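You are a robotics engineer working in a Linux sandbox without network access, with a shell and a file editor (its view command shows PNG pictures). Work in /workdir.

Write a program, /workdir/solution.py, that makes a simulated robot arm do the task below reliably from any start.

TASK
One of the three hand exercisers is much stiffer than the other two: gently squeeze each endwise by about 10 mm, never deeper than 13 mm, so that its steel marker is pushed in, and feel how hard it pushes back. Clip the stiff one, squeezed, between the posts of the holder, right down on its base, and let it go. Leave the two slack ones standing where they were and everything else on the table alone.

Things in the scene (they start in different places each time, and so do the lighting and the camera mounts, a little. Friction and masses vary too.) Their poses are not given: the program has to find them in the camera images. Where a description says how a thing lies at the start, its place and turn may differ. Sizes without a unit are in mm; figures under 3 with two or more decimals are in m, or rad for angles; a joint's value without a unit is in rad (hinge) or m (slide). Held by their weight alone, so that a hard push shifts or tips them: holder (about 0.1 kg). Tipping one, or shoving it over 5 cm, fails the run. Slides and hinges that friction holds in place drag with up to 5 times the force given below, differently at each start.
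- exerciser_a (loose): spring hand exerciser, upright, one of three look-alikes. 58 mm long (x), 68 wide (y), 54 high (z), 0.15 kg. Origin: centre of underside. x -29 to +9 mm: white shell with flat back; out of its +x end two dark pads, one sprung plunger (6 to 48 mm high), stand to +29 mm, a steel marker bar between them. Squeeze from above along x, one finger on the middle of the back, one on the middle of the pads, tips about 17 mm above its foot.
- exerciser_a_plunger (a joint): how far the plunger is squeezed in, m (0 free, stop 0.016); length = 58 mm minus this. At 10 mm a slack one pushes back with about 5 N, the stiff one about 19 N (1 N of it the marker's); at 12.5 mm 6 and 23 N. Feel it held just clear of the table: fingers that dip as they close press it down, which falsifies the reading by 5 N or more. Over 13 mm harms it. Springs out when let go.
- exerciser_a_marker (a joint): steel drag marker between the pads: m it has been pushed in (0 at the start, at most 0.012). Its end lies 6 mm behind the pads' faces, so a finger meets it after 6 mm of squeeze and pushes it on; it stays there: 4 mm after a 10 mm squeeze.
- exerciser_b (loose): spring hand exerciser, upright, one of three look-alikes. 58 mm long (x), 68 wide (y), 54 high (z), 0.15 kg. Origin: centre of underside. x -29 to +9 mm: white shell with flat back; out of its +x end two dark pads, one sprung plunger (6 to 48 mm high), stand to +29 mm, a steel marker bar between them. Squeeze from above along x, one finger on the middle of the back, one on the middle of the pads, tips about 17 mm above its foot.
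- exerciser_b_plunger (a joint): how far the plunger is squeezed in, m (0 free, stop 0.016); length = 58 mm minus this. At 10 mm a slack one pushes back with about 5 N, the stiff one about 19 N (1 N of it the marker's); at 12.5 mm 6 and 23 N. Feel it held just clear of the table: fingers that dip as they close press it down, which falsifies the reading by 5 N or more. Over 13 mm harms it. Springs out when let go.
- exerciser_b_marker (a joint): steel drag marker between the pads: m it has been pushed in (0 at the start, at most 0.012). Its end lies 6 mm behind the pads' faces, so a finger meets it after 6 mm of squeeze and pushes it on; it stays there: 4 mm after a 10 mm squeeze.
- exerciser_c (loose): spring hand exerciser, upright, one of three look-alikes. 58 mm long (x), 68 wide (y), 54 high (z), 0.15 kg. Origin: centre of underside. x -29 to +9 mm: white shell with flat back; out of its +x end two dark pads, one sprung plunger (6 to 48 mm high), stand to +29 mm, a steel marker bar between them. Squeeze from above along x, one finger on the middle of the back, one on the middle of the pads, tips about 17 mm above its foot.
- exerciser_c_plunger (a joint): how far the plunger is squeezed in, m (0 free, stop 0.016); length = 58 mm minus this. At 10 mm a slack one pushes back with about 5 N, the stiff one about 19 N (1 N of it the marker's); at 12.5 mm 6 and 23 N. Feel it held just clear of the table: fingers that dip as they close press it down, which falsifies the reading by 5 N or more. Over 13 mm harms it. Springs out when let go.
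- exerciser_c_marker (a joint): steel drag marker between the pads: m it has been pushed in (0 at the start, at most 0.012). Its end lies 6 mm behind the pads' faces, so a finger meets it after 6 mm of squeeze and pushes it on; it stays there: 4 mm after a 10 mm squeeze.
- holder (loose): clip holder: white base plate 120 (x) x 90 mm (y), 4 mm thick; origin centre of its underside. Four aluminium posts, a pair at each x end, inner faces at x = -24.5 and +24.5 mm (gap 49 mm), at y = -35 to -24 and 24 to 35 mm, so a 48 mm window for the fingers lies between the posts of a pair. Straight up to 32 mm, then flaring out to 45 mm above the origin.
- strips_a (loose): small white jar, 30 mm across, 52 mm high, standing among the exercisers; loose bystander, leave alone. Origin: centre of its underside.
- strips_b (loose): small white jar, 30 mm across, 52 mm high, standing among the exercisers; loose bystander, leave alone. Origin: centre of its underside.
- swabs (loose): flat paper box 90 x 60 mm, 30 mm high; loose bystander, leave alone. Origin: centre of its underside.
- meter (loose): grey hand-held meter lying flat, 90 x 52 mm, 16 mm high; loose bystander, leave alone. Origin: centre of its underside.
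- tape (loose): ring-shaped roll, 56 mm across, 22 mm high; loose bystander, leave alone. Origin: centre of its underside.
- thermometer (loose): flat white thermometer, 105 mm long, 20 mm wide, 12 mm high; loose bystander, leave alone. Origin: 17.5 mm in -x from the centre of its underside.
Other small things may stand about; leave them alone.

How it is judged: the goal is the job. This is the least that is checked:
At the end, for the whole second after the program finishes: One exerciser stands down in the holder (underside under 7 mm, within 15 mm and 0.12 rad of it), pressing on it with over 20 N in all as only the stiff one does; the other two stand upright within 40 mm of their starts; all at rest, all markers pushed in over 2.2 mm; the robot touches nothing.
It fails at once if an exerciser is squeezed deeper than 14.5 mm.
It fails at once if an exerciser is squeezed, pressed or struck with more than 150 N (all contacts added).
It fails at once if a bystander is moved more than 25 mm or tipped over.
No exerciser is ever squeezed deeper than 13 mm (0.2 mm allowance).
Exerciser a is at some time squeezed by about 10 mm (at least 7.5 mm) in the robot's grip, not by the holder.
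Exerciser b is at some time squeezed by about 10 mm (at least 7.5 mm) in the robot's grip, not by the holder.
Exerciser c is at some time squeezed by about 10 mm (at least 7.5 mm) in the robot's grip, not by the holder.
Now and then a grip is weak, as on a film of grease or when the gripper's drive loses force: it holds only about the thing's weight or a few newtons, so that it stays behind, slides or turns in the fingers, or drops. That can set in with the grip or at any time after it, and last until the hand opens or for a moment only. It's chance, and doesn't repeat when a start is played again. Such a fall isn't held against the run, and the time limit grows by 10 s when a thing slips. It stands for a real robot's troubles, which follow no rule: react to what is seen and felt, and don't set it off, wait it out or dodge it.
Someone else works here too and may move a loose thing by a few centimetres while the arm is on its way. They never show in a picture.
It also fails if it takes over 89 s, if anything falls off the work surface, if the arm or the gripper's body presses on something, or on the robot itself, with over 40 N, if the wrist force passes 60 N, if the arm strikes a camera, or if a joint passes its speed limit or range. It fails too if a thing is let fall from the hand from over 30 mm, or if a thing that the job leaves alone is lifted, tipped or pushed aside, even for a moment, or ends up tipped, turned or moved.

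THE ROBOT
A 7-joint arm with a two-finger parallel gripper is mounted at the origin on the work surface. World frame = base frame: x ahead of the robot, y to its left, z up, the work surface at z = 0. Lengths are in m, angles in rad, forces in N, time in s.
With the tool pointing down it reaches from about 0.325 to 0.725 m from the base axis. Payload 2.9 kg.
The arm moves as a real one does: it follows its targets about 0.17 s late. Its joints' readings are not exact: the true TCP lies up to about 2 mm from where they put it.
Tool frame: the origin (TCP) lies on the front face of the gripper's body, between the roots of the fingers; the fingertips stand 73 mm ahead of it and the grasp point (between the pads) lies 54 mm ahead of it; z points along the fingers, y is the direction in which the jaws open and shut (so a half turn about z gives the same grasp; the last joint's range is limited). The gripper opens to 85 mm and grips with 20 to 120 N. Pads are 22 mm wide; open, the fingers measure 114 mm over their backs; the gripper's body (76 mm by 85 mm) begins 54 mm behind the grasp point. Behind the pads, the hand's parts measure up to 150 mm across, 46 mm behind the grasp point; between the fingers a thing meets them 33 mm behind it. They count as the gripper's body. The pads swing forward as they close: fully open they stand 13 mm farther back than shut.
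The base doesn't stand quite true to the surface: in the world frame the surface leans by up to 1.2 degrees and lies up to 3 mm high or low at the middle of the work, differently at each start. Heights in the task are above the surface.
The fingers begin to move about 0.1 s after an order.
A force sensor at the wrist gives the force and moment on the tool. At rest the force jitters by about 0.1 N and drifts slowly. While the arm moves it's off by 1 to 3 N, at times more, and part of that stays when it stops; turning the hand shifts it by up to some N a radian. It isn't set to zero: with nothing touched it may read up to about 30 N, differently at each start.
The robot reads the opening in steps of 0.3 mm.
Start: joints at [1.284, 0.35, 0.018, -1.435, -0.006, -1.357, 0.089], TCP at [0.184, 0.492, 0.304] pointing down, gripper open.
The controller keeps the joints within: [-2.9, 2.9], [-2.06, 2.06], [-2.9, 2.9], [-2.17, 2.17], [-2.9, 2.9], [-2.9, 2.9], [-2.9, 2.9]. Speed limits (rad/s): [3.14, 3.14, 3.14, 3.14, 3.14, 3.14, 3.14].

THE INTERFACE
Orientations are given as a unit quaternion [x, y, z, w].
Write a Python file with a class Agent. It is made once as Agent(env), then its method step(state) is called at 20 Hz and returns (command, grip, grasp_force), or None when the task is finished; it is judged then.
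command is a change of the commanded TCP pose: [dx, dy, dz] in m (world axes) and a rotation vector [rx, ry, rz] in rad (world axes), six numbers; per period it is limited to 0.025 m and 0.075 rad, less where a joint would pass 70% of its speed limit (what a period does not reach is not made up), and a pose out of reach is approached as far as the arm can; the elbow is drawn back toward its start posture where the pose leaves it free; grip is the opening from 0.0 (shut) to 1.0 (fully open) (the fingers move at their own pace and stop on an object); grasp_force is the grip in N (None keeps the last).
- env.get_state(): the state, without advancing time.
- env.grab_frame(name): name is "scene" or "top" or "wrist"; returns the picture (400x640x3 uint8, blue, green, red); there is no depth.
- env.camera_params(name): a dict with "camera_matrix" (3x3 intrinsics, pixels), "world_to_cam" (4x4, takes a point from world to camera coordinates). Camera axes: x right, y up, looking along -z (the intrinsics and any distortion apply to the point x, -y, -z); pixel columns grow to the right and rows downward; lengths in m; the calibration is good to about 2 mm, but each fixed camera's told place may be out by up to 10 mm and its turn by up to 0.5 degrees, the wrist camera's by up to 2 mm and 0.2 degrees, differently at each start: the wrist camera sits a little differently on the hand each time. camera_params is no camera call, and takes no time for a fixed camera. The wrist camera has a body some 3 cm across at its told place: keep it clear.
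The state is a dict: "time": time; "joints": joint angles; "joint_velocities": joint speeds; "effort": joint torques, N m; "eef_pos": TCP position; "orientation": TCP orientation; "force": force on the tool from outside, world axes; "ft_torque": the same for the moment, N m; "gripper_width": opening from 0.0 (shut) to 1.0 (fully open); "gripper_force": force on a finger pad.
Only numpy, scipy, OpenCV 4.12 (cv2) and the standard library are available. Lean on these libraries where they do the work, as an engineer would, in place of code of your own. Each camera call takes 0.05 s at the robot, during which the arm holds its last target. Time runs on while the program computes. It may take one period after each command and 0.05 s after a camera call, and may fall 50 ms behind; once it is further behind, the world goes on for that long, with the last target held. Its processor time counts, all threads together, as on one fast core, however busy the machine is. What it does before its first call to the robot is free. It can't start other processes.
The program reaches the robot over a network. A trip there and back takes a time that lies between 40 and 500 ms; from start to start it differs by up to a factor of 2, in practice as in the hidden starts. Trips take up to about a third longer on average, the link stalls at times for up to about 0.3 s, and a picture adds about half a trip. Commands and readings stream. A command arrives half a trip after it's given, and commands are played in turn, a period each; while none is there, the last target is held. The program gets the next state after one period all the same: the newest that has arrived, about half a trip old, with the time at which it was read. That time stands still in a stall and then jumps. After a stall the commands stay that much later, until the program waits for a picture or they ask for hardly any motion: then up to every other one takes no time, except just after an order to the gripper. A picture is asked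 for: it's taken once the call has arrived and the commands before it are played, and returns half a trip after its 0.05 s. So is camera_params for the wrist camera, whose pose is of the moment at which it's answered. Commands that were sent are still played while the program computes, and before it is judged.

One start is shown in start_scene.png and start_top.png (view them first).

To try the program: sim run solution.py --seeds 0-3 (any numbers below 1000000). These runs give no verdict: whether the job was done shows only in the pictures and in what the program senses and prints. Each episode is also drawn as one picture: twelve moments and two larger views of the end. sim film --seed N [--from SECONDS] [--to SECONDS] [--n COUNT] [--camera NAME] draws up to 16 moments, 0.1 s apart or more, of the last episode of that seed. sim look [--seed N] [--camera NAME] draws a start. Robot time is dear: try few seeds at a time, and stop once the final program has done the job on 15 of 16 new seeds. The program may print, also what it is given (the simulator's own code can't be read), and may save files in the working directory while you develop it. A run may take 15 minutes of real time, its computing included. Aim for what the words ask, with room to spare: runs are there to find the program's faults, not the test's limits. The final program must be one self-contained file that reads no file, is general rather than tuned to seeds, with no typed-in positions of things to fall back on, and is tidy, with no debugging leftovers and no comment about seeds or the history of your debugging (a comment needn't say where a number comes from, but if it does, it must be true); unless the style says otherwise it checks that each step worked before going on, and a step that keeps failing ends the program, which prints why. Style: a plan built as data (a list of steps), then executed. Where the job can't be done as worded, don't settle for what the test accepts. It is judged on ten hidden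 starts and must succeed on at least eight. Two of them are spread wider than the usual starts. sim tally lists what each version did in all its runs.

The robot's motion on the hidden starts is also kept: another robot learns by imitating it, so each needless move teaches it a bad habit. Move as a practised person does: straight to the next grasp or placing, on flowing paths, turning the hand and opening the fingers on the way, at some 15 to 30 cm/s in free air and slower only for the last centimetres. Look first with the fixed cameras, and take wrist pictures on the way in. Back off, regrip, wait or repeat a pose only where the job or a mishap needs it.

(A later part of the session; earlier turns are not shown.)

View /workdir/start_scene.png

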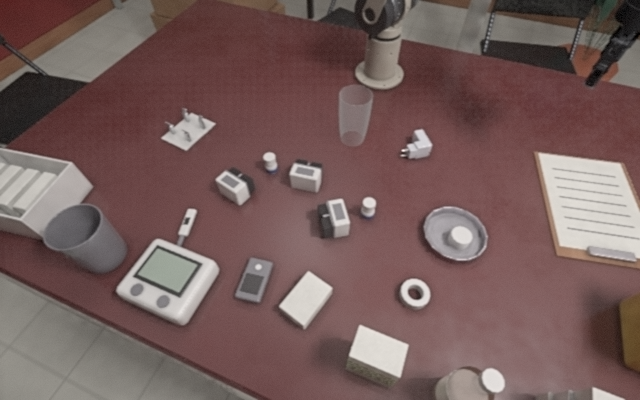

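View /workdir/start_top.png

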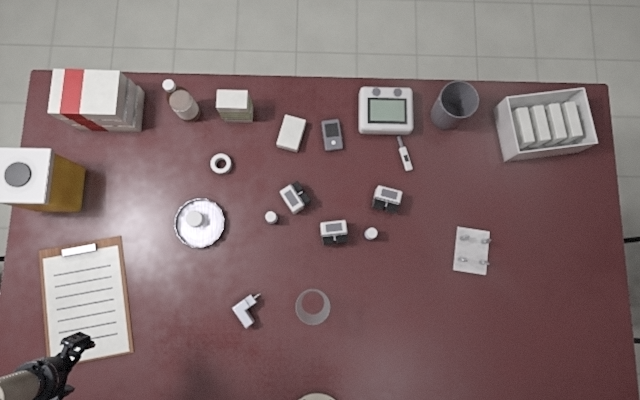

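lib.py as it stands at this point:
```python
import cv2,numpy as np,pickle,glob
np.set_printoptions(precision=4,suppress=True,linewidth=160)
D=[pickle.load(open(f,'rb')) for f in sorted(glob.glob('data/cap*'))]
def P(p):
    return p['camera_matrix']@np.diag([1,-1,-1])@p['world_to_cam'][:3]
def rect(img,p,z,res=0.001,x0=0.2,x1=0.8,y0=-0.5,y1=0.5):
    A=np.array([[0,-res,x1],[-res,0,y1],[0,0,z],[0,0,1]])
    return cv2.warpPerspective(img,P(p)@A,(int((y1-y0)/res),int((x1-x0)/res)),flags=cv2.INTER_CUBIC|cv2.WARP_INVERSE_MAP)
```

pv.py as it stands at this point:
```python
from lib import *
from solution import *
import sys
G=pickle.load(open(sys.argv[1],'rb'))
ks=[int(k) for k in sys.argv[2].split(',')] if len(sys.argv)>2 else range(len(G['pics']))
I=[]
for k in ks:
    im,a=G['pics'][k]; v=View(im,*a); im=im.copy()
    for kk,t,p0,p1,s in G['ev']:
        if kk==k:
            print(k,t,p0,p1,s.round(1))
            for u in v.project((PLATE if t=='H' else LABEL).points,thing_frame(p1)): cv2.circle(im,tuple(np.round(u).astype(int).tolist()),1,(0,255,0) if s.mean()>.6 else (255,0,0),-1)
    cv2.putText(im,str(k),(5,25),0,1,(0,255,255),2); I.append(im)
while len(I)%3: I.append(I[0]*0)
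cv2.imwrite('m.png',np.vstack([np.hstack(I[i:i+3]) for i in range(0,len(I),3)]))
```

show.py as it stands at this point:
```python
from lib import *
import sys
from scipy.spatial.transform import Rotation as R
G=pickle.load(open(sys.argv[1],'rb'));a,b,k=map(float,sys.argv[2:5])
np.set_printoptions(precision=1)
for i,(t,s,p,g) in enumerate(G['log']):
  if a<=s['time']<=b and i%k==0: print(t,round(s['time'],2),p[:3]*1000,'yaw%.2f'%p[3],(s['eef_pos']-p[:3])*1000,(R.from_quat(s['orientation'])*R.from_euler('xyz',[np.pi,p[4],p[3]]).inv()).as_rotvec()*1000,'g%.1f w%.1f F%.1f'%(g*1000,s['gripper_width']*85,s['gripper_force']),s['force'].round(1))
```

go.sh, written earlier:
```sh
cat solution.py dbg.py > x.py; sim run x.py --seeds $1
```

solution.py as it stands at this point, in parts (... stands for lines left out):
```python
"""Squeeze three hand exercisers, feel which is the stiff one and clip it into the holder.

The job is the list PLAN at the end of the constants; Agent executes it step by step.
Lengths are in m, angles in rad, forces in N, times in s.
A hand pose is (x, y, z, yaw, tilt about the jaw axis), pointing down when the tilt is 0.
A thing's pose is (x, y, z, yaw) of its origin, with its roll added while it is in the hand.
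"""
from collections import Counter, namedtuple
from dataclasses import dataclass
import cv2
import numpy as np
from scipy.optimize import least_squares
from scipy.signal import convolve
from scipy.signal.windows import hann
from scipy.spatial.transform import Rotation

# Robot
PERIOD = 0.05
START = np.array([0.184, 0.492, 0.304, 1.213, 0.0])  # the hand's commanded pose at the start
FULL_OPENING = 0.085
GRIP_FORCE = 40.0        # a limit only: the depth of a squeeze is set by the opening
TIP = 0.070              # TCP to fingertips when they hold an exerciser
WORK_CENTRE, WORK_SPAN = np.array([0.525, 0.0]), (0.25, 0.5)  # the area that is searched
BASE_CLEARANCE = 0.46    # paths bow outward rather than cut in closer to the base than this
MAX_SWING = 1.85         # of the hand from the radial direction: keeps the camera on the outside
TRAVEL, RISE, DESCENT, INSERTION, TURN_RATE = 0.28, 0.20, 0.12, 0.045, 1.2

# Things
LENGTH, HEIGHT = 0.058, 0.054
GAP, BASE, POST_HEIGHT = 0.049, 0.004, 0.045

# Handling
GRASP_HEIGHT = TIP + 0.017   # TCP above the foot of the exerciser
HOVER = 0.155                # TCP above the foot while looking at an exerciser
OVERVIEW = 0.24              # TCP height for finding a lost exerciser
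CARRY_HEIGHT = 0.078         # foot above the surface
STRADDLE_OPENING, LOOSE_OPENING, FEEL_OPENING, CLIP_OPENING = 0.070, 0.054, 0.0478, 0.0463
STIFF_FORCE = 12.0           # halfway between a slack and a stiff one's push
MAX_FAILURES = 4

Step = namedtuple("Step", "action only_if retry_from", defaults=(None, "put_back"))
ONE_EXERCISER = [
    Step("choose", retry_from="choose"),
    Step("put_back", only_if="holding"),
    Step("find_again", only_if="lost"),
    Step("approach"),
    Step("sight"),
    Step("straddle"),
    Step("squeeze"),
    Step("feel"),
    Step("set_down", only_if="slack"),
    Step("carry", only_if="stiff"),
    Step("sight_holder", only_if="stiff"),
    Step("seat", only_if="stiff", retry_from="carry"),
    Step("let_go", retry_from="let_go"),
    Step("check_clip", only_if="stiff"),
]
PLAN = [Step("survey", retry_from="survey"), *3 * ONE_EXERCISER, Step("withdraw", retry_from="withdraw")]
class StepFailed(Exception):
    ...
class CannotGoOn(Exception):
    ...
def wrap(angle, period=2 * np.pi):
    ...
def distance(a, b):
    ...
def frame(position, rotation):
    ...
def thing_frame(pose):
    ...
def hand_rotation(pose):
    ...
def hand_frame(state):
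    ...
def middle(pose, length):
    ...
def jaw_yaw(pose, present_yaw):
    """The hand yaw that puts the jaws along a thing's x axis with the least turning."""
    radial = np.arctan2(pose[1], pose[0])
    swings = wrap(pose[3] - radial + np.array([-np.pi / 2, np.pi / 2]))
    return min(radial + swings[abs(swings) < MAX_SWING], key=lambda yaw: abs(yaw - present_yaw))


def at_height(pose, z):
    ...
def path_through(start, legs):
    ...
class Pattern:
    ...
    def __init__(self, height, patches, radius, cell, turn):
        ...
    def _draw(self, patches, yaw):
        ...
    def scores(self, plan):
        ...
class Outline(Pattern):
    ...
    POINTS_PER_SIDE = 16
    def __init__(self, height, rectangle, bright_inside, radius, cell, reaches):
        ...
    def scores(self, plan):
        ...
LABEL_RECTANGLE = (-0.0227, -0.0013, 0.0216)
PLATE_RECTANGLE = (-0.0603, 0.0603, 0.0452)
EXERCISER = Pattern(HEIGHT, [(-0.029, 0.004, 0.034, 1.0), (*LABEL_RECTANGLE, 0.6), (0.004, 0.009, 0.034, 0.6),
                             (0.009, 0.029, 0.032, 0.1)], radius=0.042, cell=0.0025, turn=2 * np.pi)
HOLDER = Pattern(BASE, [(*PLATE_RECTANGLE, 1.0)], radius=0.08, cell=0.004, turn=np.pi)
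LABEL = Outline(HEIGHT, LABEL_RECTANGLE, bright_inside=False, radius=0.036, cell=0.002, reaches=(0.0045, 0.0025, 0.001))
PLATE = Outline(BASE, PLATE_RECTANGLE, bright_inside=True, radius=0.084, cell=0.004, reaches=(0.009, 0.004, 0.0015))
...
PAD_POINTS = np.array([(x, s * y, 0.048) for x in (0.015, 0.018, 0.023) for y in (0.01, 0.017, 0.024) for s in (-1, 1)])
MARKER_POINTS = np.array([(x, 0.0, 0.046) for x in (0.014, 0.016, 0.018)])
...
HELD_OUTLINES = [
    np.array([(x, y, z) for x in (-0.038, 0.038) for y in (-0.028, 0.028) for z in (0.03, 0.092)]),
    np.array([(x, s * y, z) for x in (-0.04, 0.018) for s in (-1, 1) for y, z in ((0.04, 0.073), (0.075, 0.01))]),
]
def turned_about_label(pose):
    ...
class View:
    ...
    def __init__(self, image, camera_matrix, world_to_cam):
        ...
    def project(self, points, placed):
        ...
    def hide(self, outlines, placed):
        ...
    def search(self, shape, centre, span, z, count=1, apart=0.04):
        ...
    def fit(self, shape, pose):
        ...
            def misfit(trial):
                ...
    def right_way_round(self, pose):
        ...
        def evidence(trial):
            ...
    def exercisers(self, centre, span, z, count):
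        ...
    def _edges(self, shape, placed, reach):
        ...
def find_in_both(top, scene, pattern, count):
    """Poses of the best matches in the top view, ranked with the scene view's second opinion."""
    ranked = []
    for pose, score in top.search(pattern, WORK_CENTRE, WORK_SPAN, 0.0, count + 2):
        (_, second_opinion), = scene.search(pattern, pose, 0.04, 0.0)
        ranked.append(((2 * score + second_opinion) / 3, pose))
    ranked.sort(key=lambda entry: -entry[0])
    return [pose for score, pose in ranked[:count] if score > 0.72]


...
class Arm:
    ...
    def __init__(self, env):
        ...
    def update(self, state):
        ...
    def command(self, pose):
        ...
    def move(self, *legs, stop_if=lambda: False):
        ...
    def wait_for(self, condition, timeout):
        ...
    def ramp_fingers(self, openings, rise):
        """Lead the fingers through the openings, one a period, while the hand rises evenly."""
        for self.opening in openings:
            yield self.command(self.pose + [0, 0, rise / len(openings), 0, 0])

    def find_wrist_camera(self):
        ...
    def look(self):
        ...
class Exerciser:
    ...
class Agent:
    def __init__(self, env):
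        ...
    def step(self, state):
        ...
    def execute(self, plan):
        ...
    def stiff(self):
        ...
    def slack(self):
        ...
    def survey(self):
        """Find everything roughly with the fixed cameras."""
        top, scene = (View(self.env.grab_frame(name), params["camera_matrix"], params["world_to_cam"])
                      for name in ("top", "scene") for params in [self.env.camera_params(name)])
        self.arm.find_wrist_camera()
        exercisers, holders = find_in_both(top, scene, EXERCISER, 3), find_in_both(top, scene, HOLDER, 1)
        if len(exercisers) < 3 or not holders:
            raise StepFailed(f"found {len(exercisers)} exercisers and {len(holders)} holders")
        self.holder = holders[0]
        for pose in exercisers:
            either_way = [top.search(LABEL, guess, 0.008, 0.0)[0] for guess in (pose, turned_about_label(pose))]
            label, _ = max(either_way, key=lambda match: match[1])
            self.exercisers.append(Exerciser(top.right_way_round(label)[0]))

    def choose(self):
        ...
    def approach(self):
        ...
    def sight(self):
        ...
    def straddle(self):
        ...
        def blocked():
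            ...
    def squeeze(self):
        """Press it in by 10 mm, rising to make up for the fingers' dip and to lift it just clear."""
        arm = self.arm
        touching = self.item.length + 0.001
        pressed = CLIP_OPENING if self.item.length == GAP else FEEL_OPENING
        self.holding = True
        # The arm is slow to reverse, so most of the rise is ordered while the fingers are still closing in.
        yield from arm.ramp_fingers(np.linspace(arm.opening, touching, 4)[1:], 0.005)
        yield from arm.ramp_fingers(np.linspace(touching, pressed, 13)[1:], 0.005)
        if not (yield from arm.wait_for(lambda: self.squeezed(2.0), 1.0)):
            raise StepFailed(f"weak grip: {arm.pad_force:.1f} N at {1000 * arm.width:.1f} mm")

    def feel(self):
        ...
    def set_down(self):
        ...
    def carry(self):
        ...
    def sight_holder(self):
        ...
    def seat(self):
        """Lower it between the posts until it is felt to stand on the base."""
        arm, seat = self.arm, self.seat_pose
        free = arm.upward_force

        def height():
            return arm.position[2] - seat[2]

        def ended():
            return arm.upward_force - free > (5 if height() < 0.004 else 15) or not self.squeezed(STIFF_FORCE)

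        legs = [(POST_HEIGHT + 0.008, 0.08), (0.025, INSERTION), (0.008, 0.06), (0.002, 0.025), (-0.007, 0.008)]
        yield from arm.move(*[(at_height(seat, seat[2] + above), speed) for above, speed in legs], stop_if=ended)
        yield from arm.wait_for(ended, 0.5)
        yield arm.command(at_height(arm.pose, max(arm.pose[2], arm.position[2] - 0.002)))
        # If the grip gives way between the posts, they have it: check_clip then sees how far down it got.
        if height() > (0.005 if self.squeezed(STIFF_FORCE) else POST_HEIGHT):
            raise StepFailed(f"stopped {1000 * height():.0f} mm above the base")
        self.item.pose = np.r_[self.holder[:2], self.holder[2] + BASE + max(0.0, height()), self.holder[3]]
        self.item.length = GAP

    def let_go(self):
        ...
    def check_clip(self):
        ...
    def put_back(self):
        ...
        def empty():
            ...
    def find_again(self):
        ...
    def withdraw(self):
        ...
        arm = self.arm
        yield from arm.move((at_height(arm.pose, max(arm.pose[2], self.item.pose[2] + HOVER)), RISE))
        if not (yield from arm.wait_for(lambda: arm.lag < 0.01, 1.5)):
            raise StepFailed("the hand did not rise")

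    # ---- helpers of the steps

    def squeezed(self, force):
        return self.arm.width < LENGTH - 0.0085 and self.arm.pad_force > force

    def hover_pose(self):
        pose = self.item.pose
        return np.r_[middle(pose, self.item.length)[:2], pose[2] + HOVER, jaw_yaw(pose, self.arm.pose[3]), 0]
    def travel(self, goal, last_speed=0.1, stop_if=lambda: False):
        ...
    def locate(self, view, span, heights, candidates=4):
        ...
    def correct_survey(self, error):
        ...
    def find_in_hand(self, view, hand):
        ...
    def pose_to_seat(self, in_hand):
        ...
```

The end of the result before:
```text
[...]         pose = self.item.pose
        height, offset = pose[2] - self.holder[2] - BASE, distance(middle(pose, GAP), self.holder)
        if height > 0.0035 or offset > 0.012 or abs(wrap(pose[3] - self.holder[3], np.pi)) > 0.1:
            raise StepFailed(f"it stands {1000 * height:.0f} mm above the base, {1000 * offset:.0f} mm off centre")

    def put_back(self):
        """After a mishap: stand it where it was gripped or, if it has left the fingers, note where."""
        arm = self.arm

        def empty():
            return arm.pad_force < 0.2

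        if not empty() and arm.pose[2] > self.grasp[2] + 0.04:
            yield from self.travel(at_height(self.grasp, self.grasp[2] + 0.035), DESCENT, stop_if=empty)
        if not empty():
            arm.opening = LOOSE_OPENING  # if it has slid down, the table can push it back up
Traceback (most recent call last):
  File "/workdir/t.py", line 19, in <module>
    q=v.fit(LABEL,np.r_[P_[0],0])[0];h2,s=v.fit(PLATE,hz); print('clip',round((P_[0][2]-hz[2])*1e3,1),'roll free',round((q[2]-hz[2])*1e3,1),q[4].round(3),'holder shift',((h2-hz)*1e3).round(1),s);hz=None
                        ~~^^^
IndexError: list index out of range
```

```bash
cd /workdir; python3 - <<'E'
s=open('solution.py').read()
def rep(a,b):
    global s
    assert s.count(a)==1,a
    s=s.replace(a,b)
rep('''    swings = wrap(pose[3] - radial + np.array([-np.pi / 2, np.pi / 2]))
    return min(radial + swings[abs(swings) < MAX_SWING], key=lambda yaw: abs(yaw - present_yaw))
''','''    swings = wrap(pose[3] - radial + np.array([-np.pi / 2, np.pi / 2]))
    turns = abs(radial + swings - present_yaw)
    allowed = abs(swings) < MAX_SWING + 0.45 * (turns < 0.45)  # a small correction is never worth a half turn
    return radial + swings[allowed][turns[allowed].argmin()]
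''')
rep("(0.25, 0.5)","(0.25, 0.54)")
rep("count + 2):","count + 4):")
rep("The job is the list PLAN at the end of the constants; Agent executes it step by step.","The job is the list PLAN; Agent executes it step by step. A step with an only_if runs only when\nthe Agent's attribute of that name is true.")
rep("so most of the rise is ordered","so half of the rise is ordered")
rep("# halfway between","# about halfway between")
rep('''        top, scene = (View(self.env.grab_frame(name), params["camera_matrix"], params["world_to_cam"])
                      for name in ("top", "scene") for params in [self.env.camera_params(name)])
''','''        top, scene = self.fixed_view("top"), self.fixed_view("scene")
''')
rep('''    def squeezed(self, force):''','''    def fixed_view(self, name):
        params = self.env.camera_params(name)
        return View(self.env.grab_frame(name), params["camera_matrix"], params["world_to_cam"])

    def squeezed(self, force):''')
rep("        for self.opening in openings:\n","        for opening in openings:\n            self.opening = opening\n")
rep("TRAVEL, RISE, DESCENT, INSERTION, TURN_RATE = 0.28, 0.20, 0.12, 0.045, 1.2","TRAVEL, RISE, DESCENT, INSERTION = 0.28, 0.20, 0.12, 0.045  # speeds\nTURN_RATE = 1.2")
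rep("        legs = [(POST_HEIGHT","        # (height of the foot above the base, speed): slow through the flare, creeping onto the base\n        legs = [(POST_HEIGHT")
open('solution.py','w').write(s)
E
cat > t4.py <<'E'
from lib import *
from solution import *
import os
V=[(View(d['top'][0],**d['top'][1]),View(d['scene'][0],**d['scene'][1])) for d in D]
for pat,n in((EXERCISER,3),(HOLDER,1)):
    R=np.array([sorted([(2*s+sc.search(pat,p,.04,0)[0][1])/3 for p,s in top.search(pat,WORK_CENTRE,WORK_SPAN,0,n+4)])[::-1][n-1:n+1] for top,sc in V]);print(R.T.round(2))
E
python3 t4.py
cat >> dbg.py <<'E'
_D=Agent
class Agent(_D):
    def withdraw(s):
        yield from super().withdraw()
        _LOG['end']=[s.env.grab_frame(n) for n in('top','scene')]
E
sh go.sh 12-19 | grep -v -e "  press"
```

```text
[[0.87 0.88 0.85 0.92 0.9  0.91 0.88 0.88 0.87 0.91 0.87 0.92 0.91 0.9  0.87 0.89 0.91 0.88 0.89 0.92]
 [0.73 0.73 0.71 0.73 0.74 0.74 0.72 0.72 0.71 0.74 0.72 0.72 0.71 0.74 0.71 0.7  0.72 0.72 0.73 0.73]]
[[0.91 0.94 0.96 0.96 0.97 0.97 0.89 0.91 0.96 0.97 0.94 0.94 0.95 0.94 0.95 0.92 0.92 0.96 0.96 0.91]
 [0.8  0.77 0.78 0.75 0.7  0.72 0.8  0.81 0.77 0.77 0.79 0.78 0.83 0.8  0.78 0.82 0.77 0.76 0.77 0.78]]
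seed 12: ran (27.73 s, 0.12 s of it while the program computed)
  peaks (forces smoothed over 0.04 s; joint_speed as a share of its limit): {'wrist_N': 22.97, 'joint_speed': 0.33}
  printed:
    5.9 s: pushes back with 19.1 N, squeezed 9.9 mm
    inhand [ 0.  -0.7 88.7] side 1.0 tilt 0.0 corr [  1.7  -3.6 -66.2 -18.2] sides [0.5 1.  0.8 0. ]
    seat dz -0.8 w 46.7 F 20.8
    clip [-1.4  0.6  1.6] 0.001
    17.7 s: pushes back with 7.9 N, squeezed 10.2 mm
    23.9 s: pushes back with 6.6 N, squeezed 10.2 mm
    25.9 s: done
    data/run_598988602.pkl
seed 13: ran (29.24 s, 0.29 s of it while the program computed)
  peaks (forces smoothed over 0.04 s; joint_speed as a share of its limit): {'wrist_N': 12.3, 'joint_speed': 0.32}; upsets: ['exerciser_a was moved 32 mm at 2.4 s']
  printed:
    7.2 s: pushes back with 19.8 N, squeezed 9.9 mm
    inhand [-0.4  0.6 91.2] side 1.0 tilt 0.008 corr [-11.   -6.  -65.8  24. ] sides [0.7 0.  0.3 1. ]
    seat dz 0.1 w 46.7 F 22.8
    clip [0.8 0.1 2.5] 0.003
    17.9 s: pushes back with 8.0 N, squeezed 10.2 mm
    24.8 s: pushes back with 7.1 N, squeezed 10.2 mm
    27.2 s: done
    data/run_604616070.pkl
seed 14: ran (28.72 s, 0.17 s of it while the program computed)
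  peaks (forces smoothed over 0.04 s; joint_speed as a share of its limit): {'wrist_N': 18.51, 'joint_speed': 0.37}
  printed:
    5.9 s: pushes back with 6.7 N, squeezed 10.2 mm
    12.7 s: pushes back with 18.7 N, squeezed 9.9 mm
    inhand [ 1.8  0.3 87. ] side 1.0 tilt -0.016 corr [ -3.    3.5 -70.9   6.5] sides [0.6 1.  0.6 0. ]
    seat dz 1.2 w 46.7 F 20.4
    clip [-1.2  0.6  4. ] -0.003
    24.9 s: pushes back with 6.8 N, squeezed 10.2 mm
    27.0 s: done
    data/run_596066289.pkl
seed 15: ran (28.77 s, 0.21 s of it while the program computed)
  peaks (forces smoothed over 0.04 s; joint_speed as a share of its limit): {'wrist_N': 19.25, 'joint_speed': 0.28}
  printed:
    6.0 s: pushes back with 18.6 N, squeezed 9.9 mm
    inhand [ 1.5 -2.1 88.9] side 1.0 tilt -0.007 corr [  4.6  -4.4 -78.3 -18.1] sides [0.4 1.  0.9 0. ]
    seat dz 1.0 w 46.7 F 20.3
    clip [-0.9 -2.8  7.4] -0.002
    17.6 s: pushes back with 6.8 N, squeezed 10.2 mm
    24.9 s: pushes back with 7.7 N, squeezed 10.2 mm
    26.9 s: done
    data/run_606157694.pkl
seed 16: ran (25.92 s, 0.06 s of it while the program computed)
  peaks (forces smoothed over 0.04 s; joint_speed as a share of its limit): {'wrist_N': 14.51, 'joint_speed': 0.31}; upsets: ['exerciser_a was moved 20 mm at 2.6 s']
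  printed:
    5.7 s: pushes back with 6.9 N, squeezed 10.2 mm
    11.5 s: pushes back with 7.9 N, squeezed 10.2 mm
    17.6 s: pushes back with 20.1 N, squeezed 9.9 mm
    inhand [-0.5 -0.2 89.4] side -1.0 tilt 0.009 corr [  4.6  -0.5 -64.1 -30.9] sides [0.4 1.  0.8 0. ]
    seat dz 0.6 w 46.7 F 22.9
    clip [-0.3 -0.9  4.2] -0.0
    24.1 s: done
    data/run_655517754.pkl
seed 17: ran (26.39 s, 0.06 s of it while the program computed)
  peaks (forces smoothed over 0.04 s; joint_speed as a share of its limit): {'wrist_N': 12.54, 'joint_speed': 0.37}
  printed:
    5.8 s: pushes back with 7.5 N, squeezed 10.2 mm
    11.9 s: pushes back with 6.5 N, squeezed 10.2 mm
    18.0 s: pushes back with 18.9 N, squeezed 9.9 mm
    inhand [-2.2 -0.3 90.5] side -1.0 tilt 0.029 corr [  2.6 -11.7 -72.7  38.2] sides [0.7 1.  0.9 0. ]
    seat dz 0.7 w 46.7 F 22.0
    clip [-0.8 -2.3  5.1] 0.004
    24.6 s: done
    data/run_659971452.pkl
seed 18: ran (27.02 s, 0.18 s of it while the program computed)
  peaks (forces smoothed over 0.04 s; joint_speed as a share of its limit): {'wrist_N': 12.32, 'joint_speed': 0.27}; upsets: ['exerciser_a was moved 35 mm at 9.0 s']
  printed:
    6.1 s: pushes back with 6.0 N, squeezed 10.2 mm
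    12.0 s: pushes back with 5.0 N, squeezed 10.2 mm
    18.7 s: pushes back with 19.6 N, squeezed 9.9 mm
    inhand [-1.   0.7 90.8] side -1.0 tilt 0.009 corr [  5.6  -3.  -67.4 -31.8] sides [0.5 1.  0.8 0. ]
    seat dz -0.4 w 46.7 F 22.1
    clip [-1.7 -1.4  2.6] 0.002
    25.2 s: done
    data/run_674382300.pkl
seed 19: ran (27.35 s, 0.19 s of it while the program computed)
  peaks (forces smoothed over 0.04 s; joint_speed as a share of its limit): {'wrist_N': 14.61, 'joint_speed': 0.32}
  printed:
    5.6 s: pushes back with 18.0 N, squeezed 9.9 mm
    inhand [ 0.8 -0.9 86.6] side 1.0 tilt 0.002 corr [  1.7  -6.4 -77.6 -48.7] sides [0.6 1.  0.9 0. ]
    seat dz 0.5 w 46.7 F 20.1
    clip [-1.3 -3.2  5.9] -0.001
    17.9 s: pushes back with 6.9 N, squeezed 10.2 mm
    23.5 s: pushes back with 6.5 N, squeezed 10.2 mm
    25.5 s: done
    data/run_680448426.pkl
seed 12 drawn, picture: /workdir/pics/film_49_12.png
seed 13 drawn, picture: /workdir/pics/film_49_13.png
seed 14 drawn, picture: /workdir/pics/film_49_14.png
seed 15 drawn, picture: /workdir/pics/film_49_15.png
seed 16 drawn, picture: /workdir/pics/film_49_16.png
seed 17 drawn, picture: /workdir/pics/film_49_17.png
seed 18 drawn, picture: /workdir/pics/film_49_18.png
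seed 19 drawn, picture: /workdir/pics/film_49_19.png
8 run
```

```bash
cd /workdir; cat > t5.py <<'E'
from lib import *
import os
I=[]
for f in sorted(glob.glob('data/run*'),key=os.path.getmtime)[-8:]:
    G=pickle.load(open(f,'rb'))
    a=G['pics'][0][0].min(2);b=G['end'][0].min(2)
    I.append(cv2.resize(np.dstack([b,b,a])[80:330,150:520],None,fx=1.6,fy=1.6,interpolation=cv2.INTER_CUBIC))
    F=np.array([l[1]['force'] for l in G['log'] if l[0]=='straddle']); 
    print(f,max(l[1]['gripper_force'] for l in G['log'] if l[0] in('straddle','approach','sight')))
I.append(I[0]*0)
cv2.imwrite('m2.png',np.vstack([np.hstack(I[i:i+3]) for i in range(0,9,3)]))
E
python3 t5.py; python3 pv.py data/run_606157694.pkl 2,3,4; python3 show.py data/run_606157694.pkl 10.3 12.3 2
```

View /workdir/m2.png

View /workdir/m.png

```text
data/run_596066289.pkl 0.0
data/run_598988602.pkl 0.0
data/run_604616070.pkl 0.0
data/run_606157694.pkl 0.0
data/run_655517754.pkl 0.0
data/run_659971452.pkl 0.0
data/run_674382300.pkl 0.0
data/run_680448426.pkl 0.0
2 E [ 0.4454  0.0601  0.     -0.7854] [ 0.4443  0.0587 -0.0013 -0.8135] [1. 1. 1. 1.]
3 E [ 0.4888 -0.3747  0.0767 -3.2282  0.    ] [ 0.4908 -0.3764  0.0748 -3.2332  0.007 ] [1.  0.9 1.  1. ]
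3 H [ 0.5018 -0.3834  0.     -0.0873] [ 0.5004 -0.3815 -0.0061 -0.1054] [0.4 1.  0.9 0. ]
4 H [ 0.5004 -0.3815 -0.0061 -0.1054] [ 0.5011 -0.3819 -0.0062 -0.1073] [1.  1.  1.  0.3]
4 E [ 0.5204 -0.3855 -0.0022 -0.0873] [ 0.5193 -0.3867  0.0013 -0.1089] [1. 1. 1. 1.]
seat 10.34 [ 498.4 -379.8  132.2] yaw-1.68 [-1.7  1.3 23.1] [-3.5 -6.6  7.8] g46.3 w46.7 F20.9 [-2.8 -4.5  1.8]
seat 10.44 [ 498.4 -379.8  127.9] yaw-1.68 [-0.9  0.6 19.6] [-2.  -4.3  4. ] g46.3 w46.7 F20.8 [-2.6 -4.4  1.9]
seat 10.54 [ 498.4 -379.8  123.6] yaw-1.68 [-0.4  0.  16.9] [-1.1 -2.4  1.5] g46.3 w46.7 F20.8 [-2.8 -4.3  1.8]
seat 10.63 [ 498.4 -379.8  119.3] yaw-1.68 [-0.3 -0.2 15.9] [-0.6 -1.3  0.4] g46.3 w46.7 F20.8 [-2.6 -3.9  1.6]
seat 10.74 [ 498.4 -379.8  114.9] yaw-1.68 [-0.1 -0.3 14.9] [-0.3 -0.6  0.1] g46.3 w46.7 F20.8 [-2.6 -4.6  1.7]
seat 10.84 [ 498.4 -379.8  110. ] yaw-1.68 [-0.1 -0.3 15.1] [-0.2 -0.3 -0.1] g46.3 w46.7 F20.8 [-2.5 -4.3  2.2]
seat 10.94 [ 498.4 -379.8  104.6] yaw-1.68 [-0.1 -0.3 16.1] [-0.1 -0.1 -0. ] g46.3 w46.7 F20.8 [-2.7 -4.4  1.9]
seat 11.04 [ 498.4 -379.8   99.2] yaw-1.68 [-0.2 -0.3 17. ] [0.2 0.4 4.8] g46.3 w46.7 F20.8 [-3.  -4.1  1.7]
seat 11.14 [ 498.4 -379.8   94.8] yaw-1.68 [-0.3 -0.3 16.6] [0.3 0.5 2.1] g46.3 w46.7 F20.7 [-2.8 -4.3  2.1]
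seat 11.24 [ 498.4 -379.8   91.8] yaw-1.68 [-0.3 -0.3 14.4] [0.2 0.4 1.4] g46.3 w46.7 F20.7 [-2.5 -4.2  2.4]
seat 11.34 [ 498.4 -379.8   89.7] yaw-1.68 [-0.2 -0.2 11.2] [0.3 0.5 1. ] g46.3 w46.7 F20.7 [-2.6 -4.7  2.1]
seat 11.44 [ 498.4 -379.8   88.3] yaw-1.68 [-0.2 -0.2  8.1] [0.3 0.4 0.5] g46.3 w46.7 F20.7 [-2.5 -4.7  1.6]
seat 11.54 [ 498.4 -379.8   87.4] yaw-1.68 [-0.2 -0.3  5.6] [0.2 0.3 0.4] g46.3 w46.7 F20.7 [-2.6 -4.1  1.9]
seat 11.64 [ 498.4 -379.8   86.6] yaw-1.68 [-0.2 -0.3  3.9] [0.1 0.2 0.3] g46.3 w46.7 F20.7 [-2.8 -4.5  2.1]
seat 11.73 [ 498.4 -379.8   85.8] yaw-1.68 [-0.2 -0.2  3.1] [0.3 0.3 0.2] g46.3 w46.7 F20.7 [-2.6 -4.7  1.9]
seat 11.84 [ 498.4 -379.8   85. ] yaw-1.68 [-0.2 -0.4  3.2] [0.1 0.5 0.2] g46.3 w46.7 F20.8 [-2.6 -4.2  6.1]
let_go 11.94 [ 498.4 -379.8   86. ] yaw-1.68 [-0.2 -0.7  1.7] [-0.5  0.7  0.3] g47.0 w46.7 F20.3 [-3.9 -4.  12.2]
let_go 12.04 [ 498.4 -379.8   86. ] yaw-1.68 [-0.2 -1.3  1.1] [-1.5  0.5 -0.4] g48.5 w46.7 F19.8 [-4.4 -4.3 13.6]
let_go 12.14 [ 498.4 -379.8   86. ] yaw-1.68 [-0.2 -1.7  0.8] [-1.9  0.8 -0.2] g50.0 w46.7 F20.0 [-4.8 -3.5 20.4]
let_go 12.24 [ 498.4 -379.8   86. ] yaw-1.68 [-0.2 -1.8  0.5] [-1.9  1.9 -0.1] g70.0 w47.8 F15.5 [-6.1 -2.1 24.7]
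```

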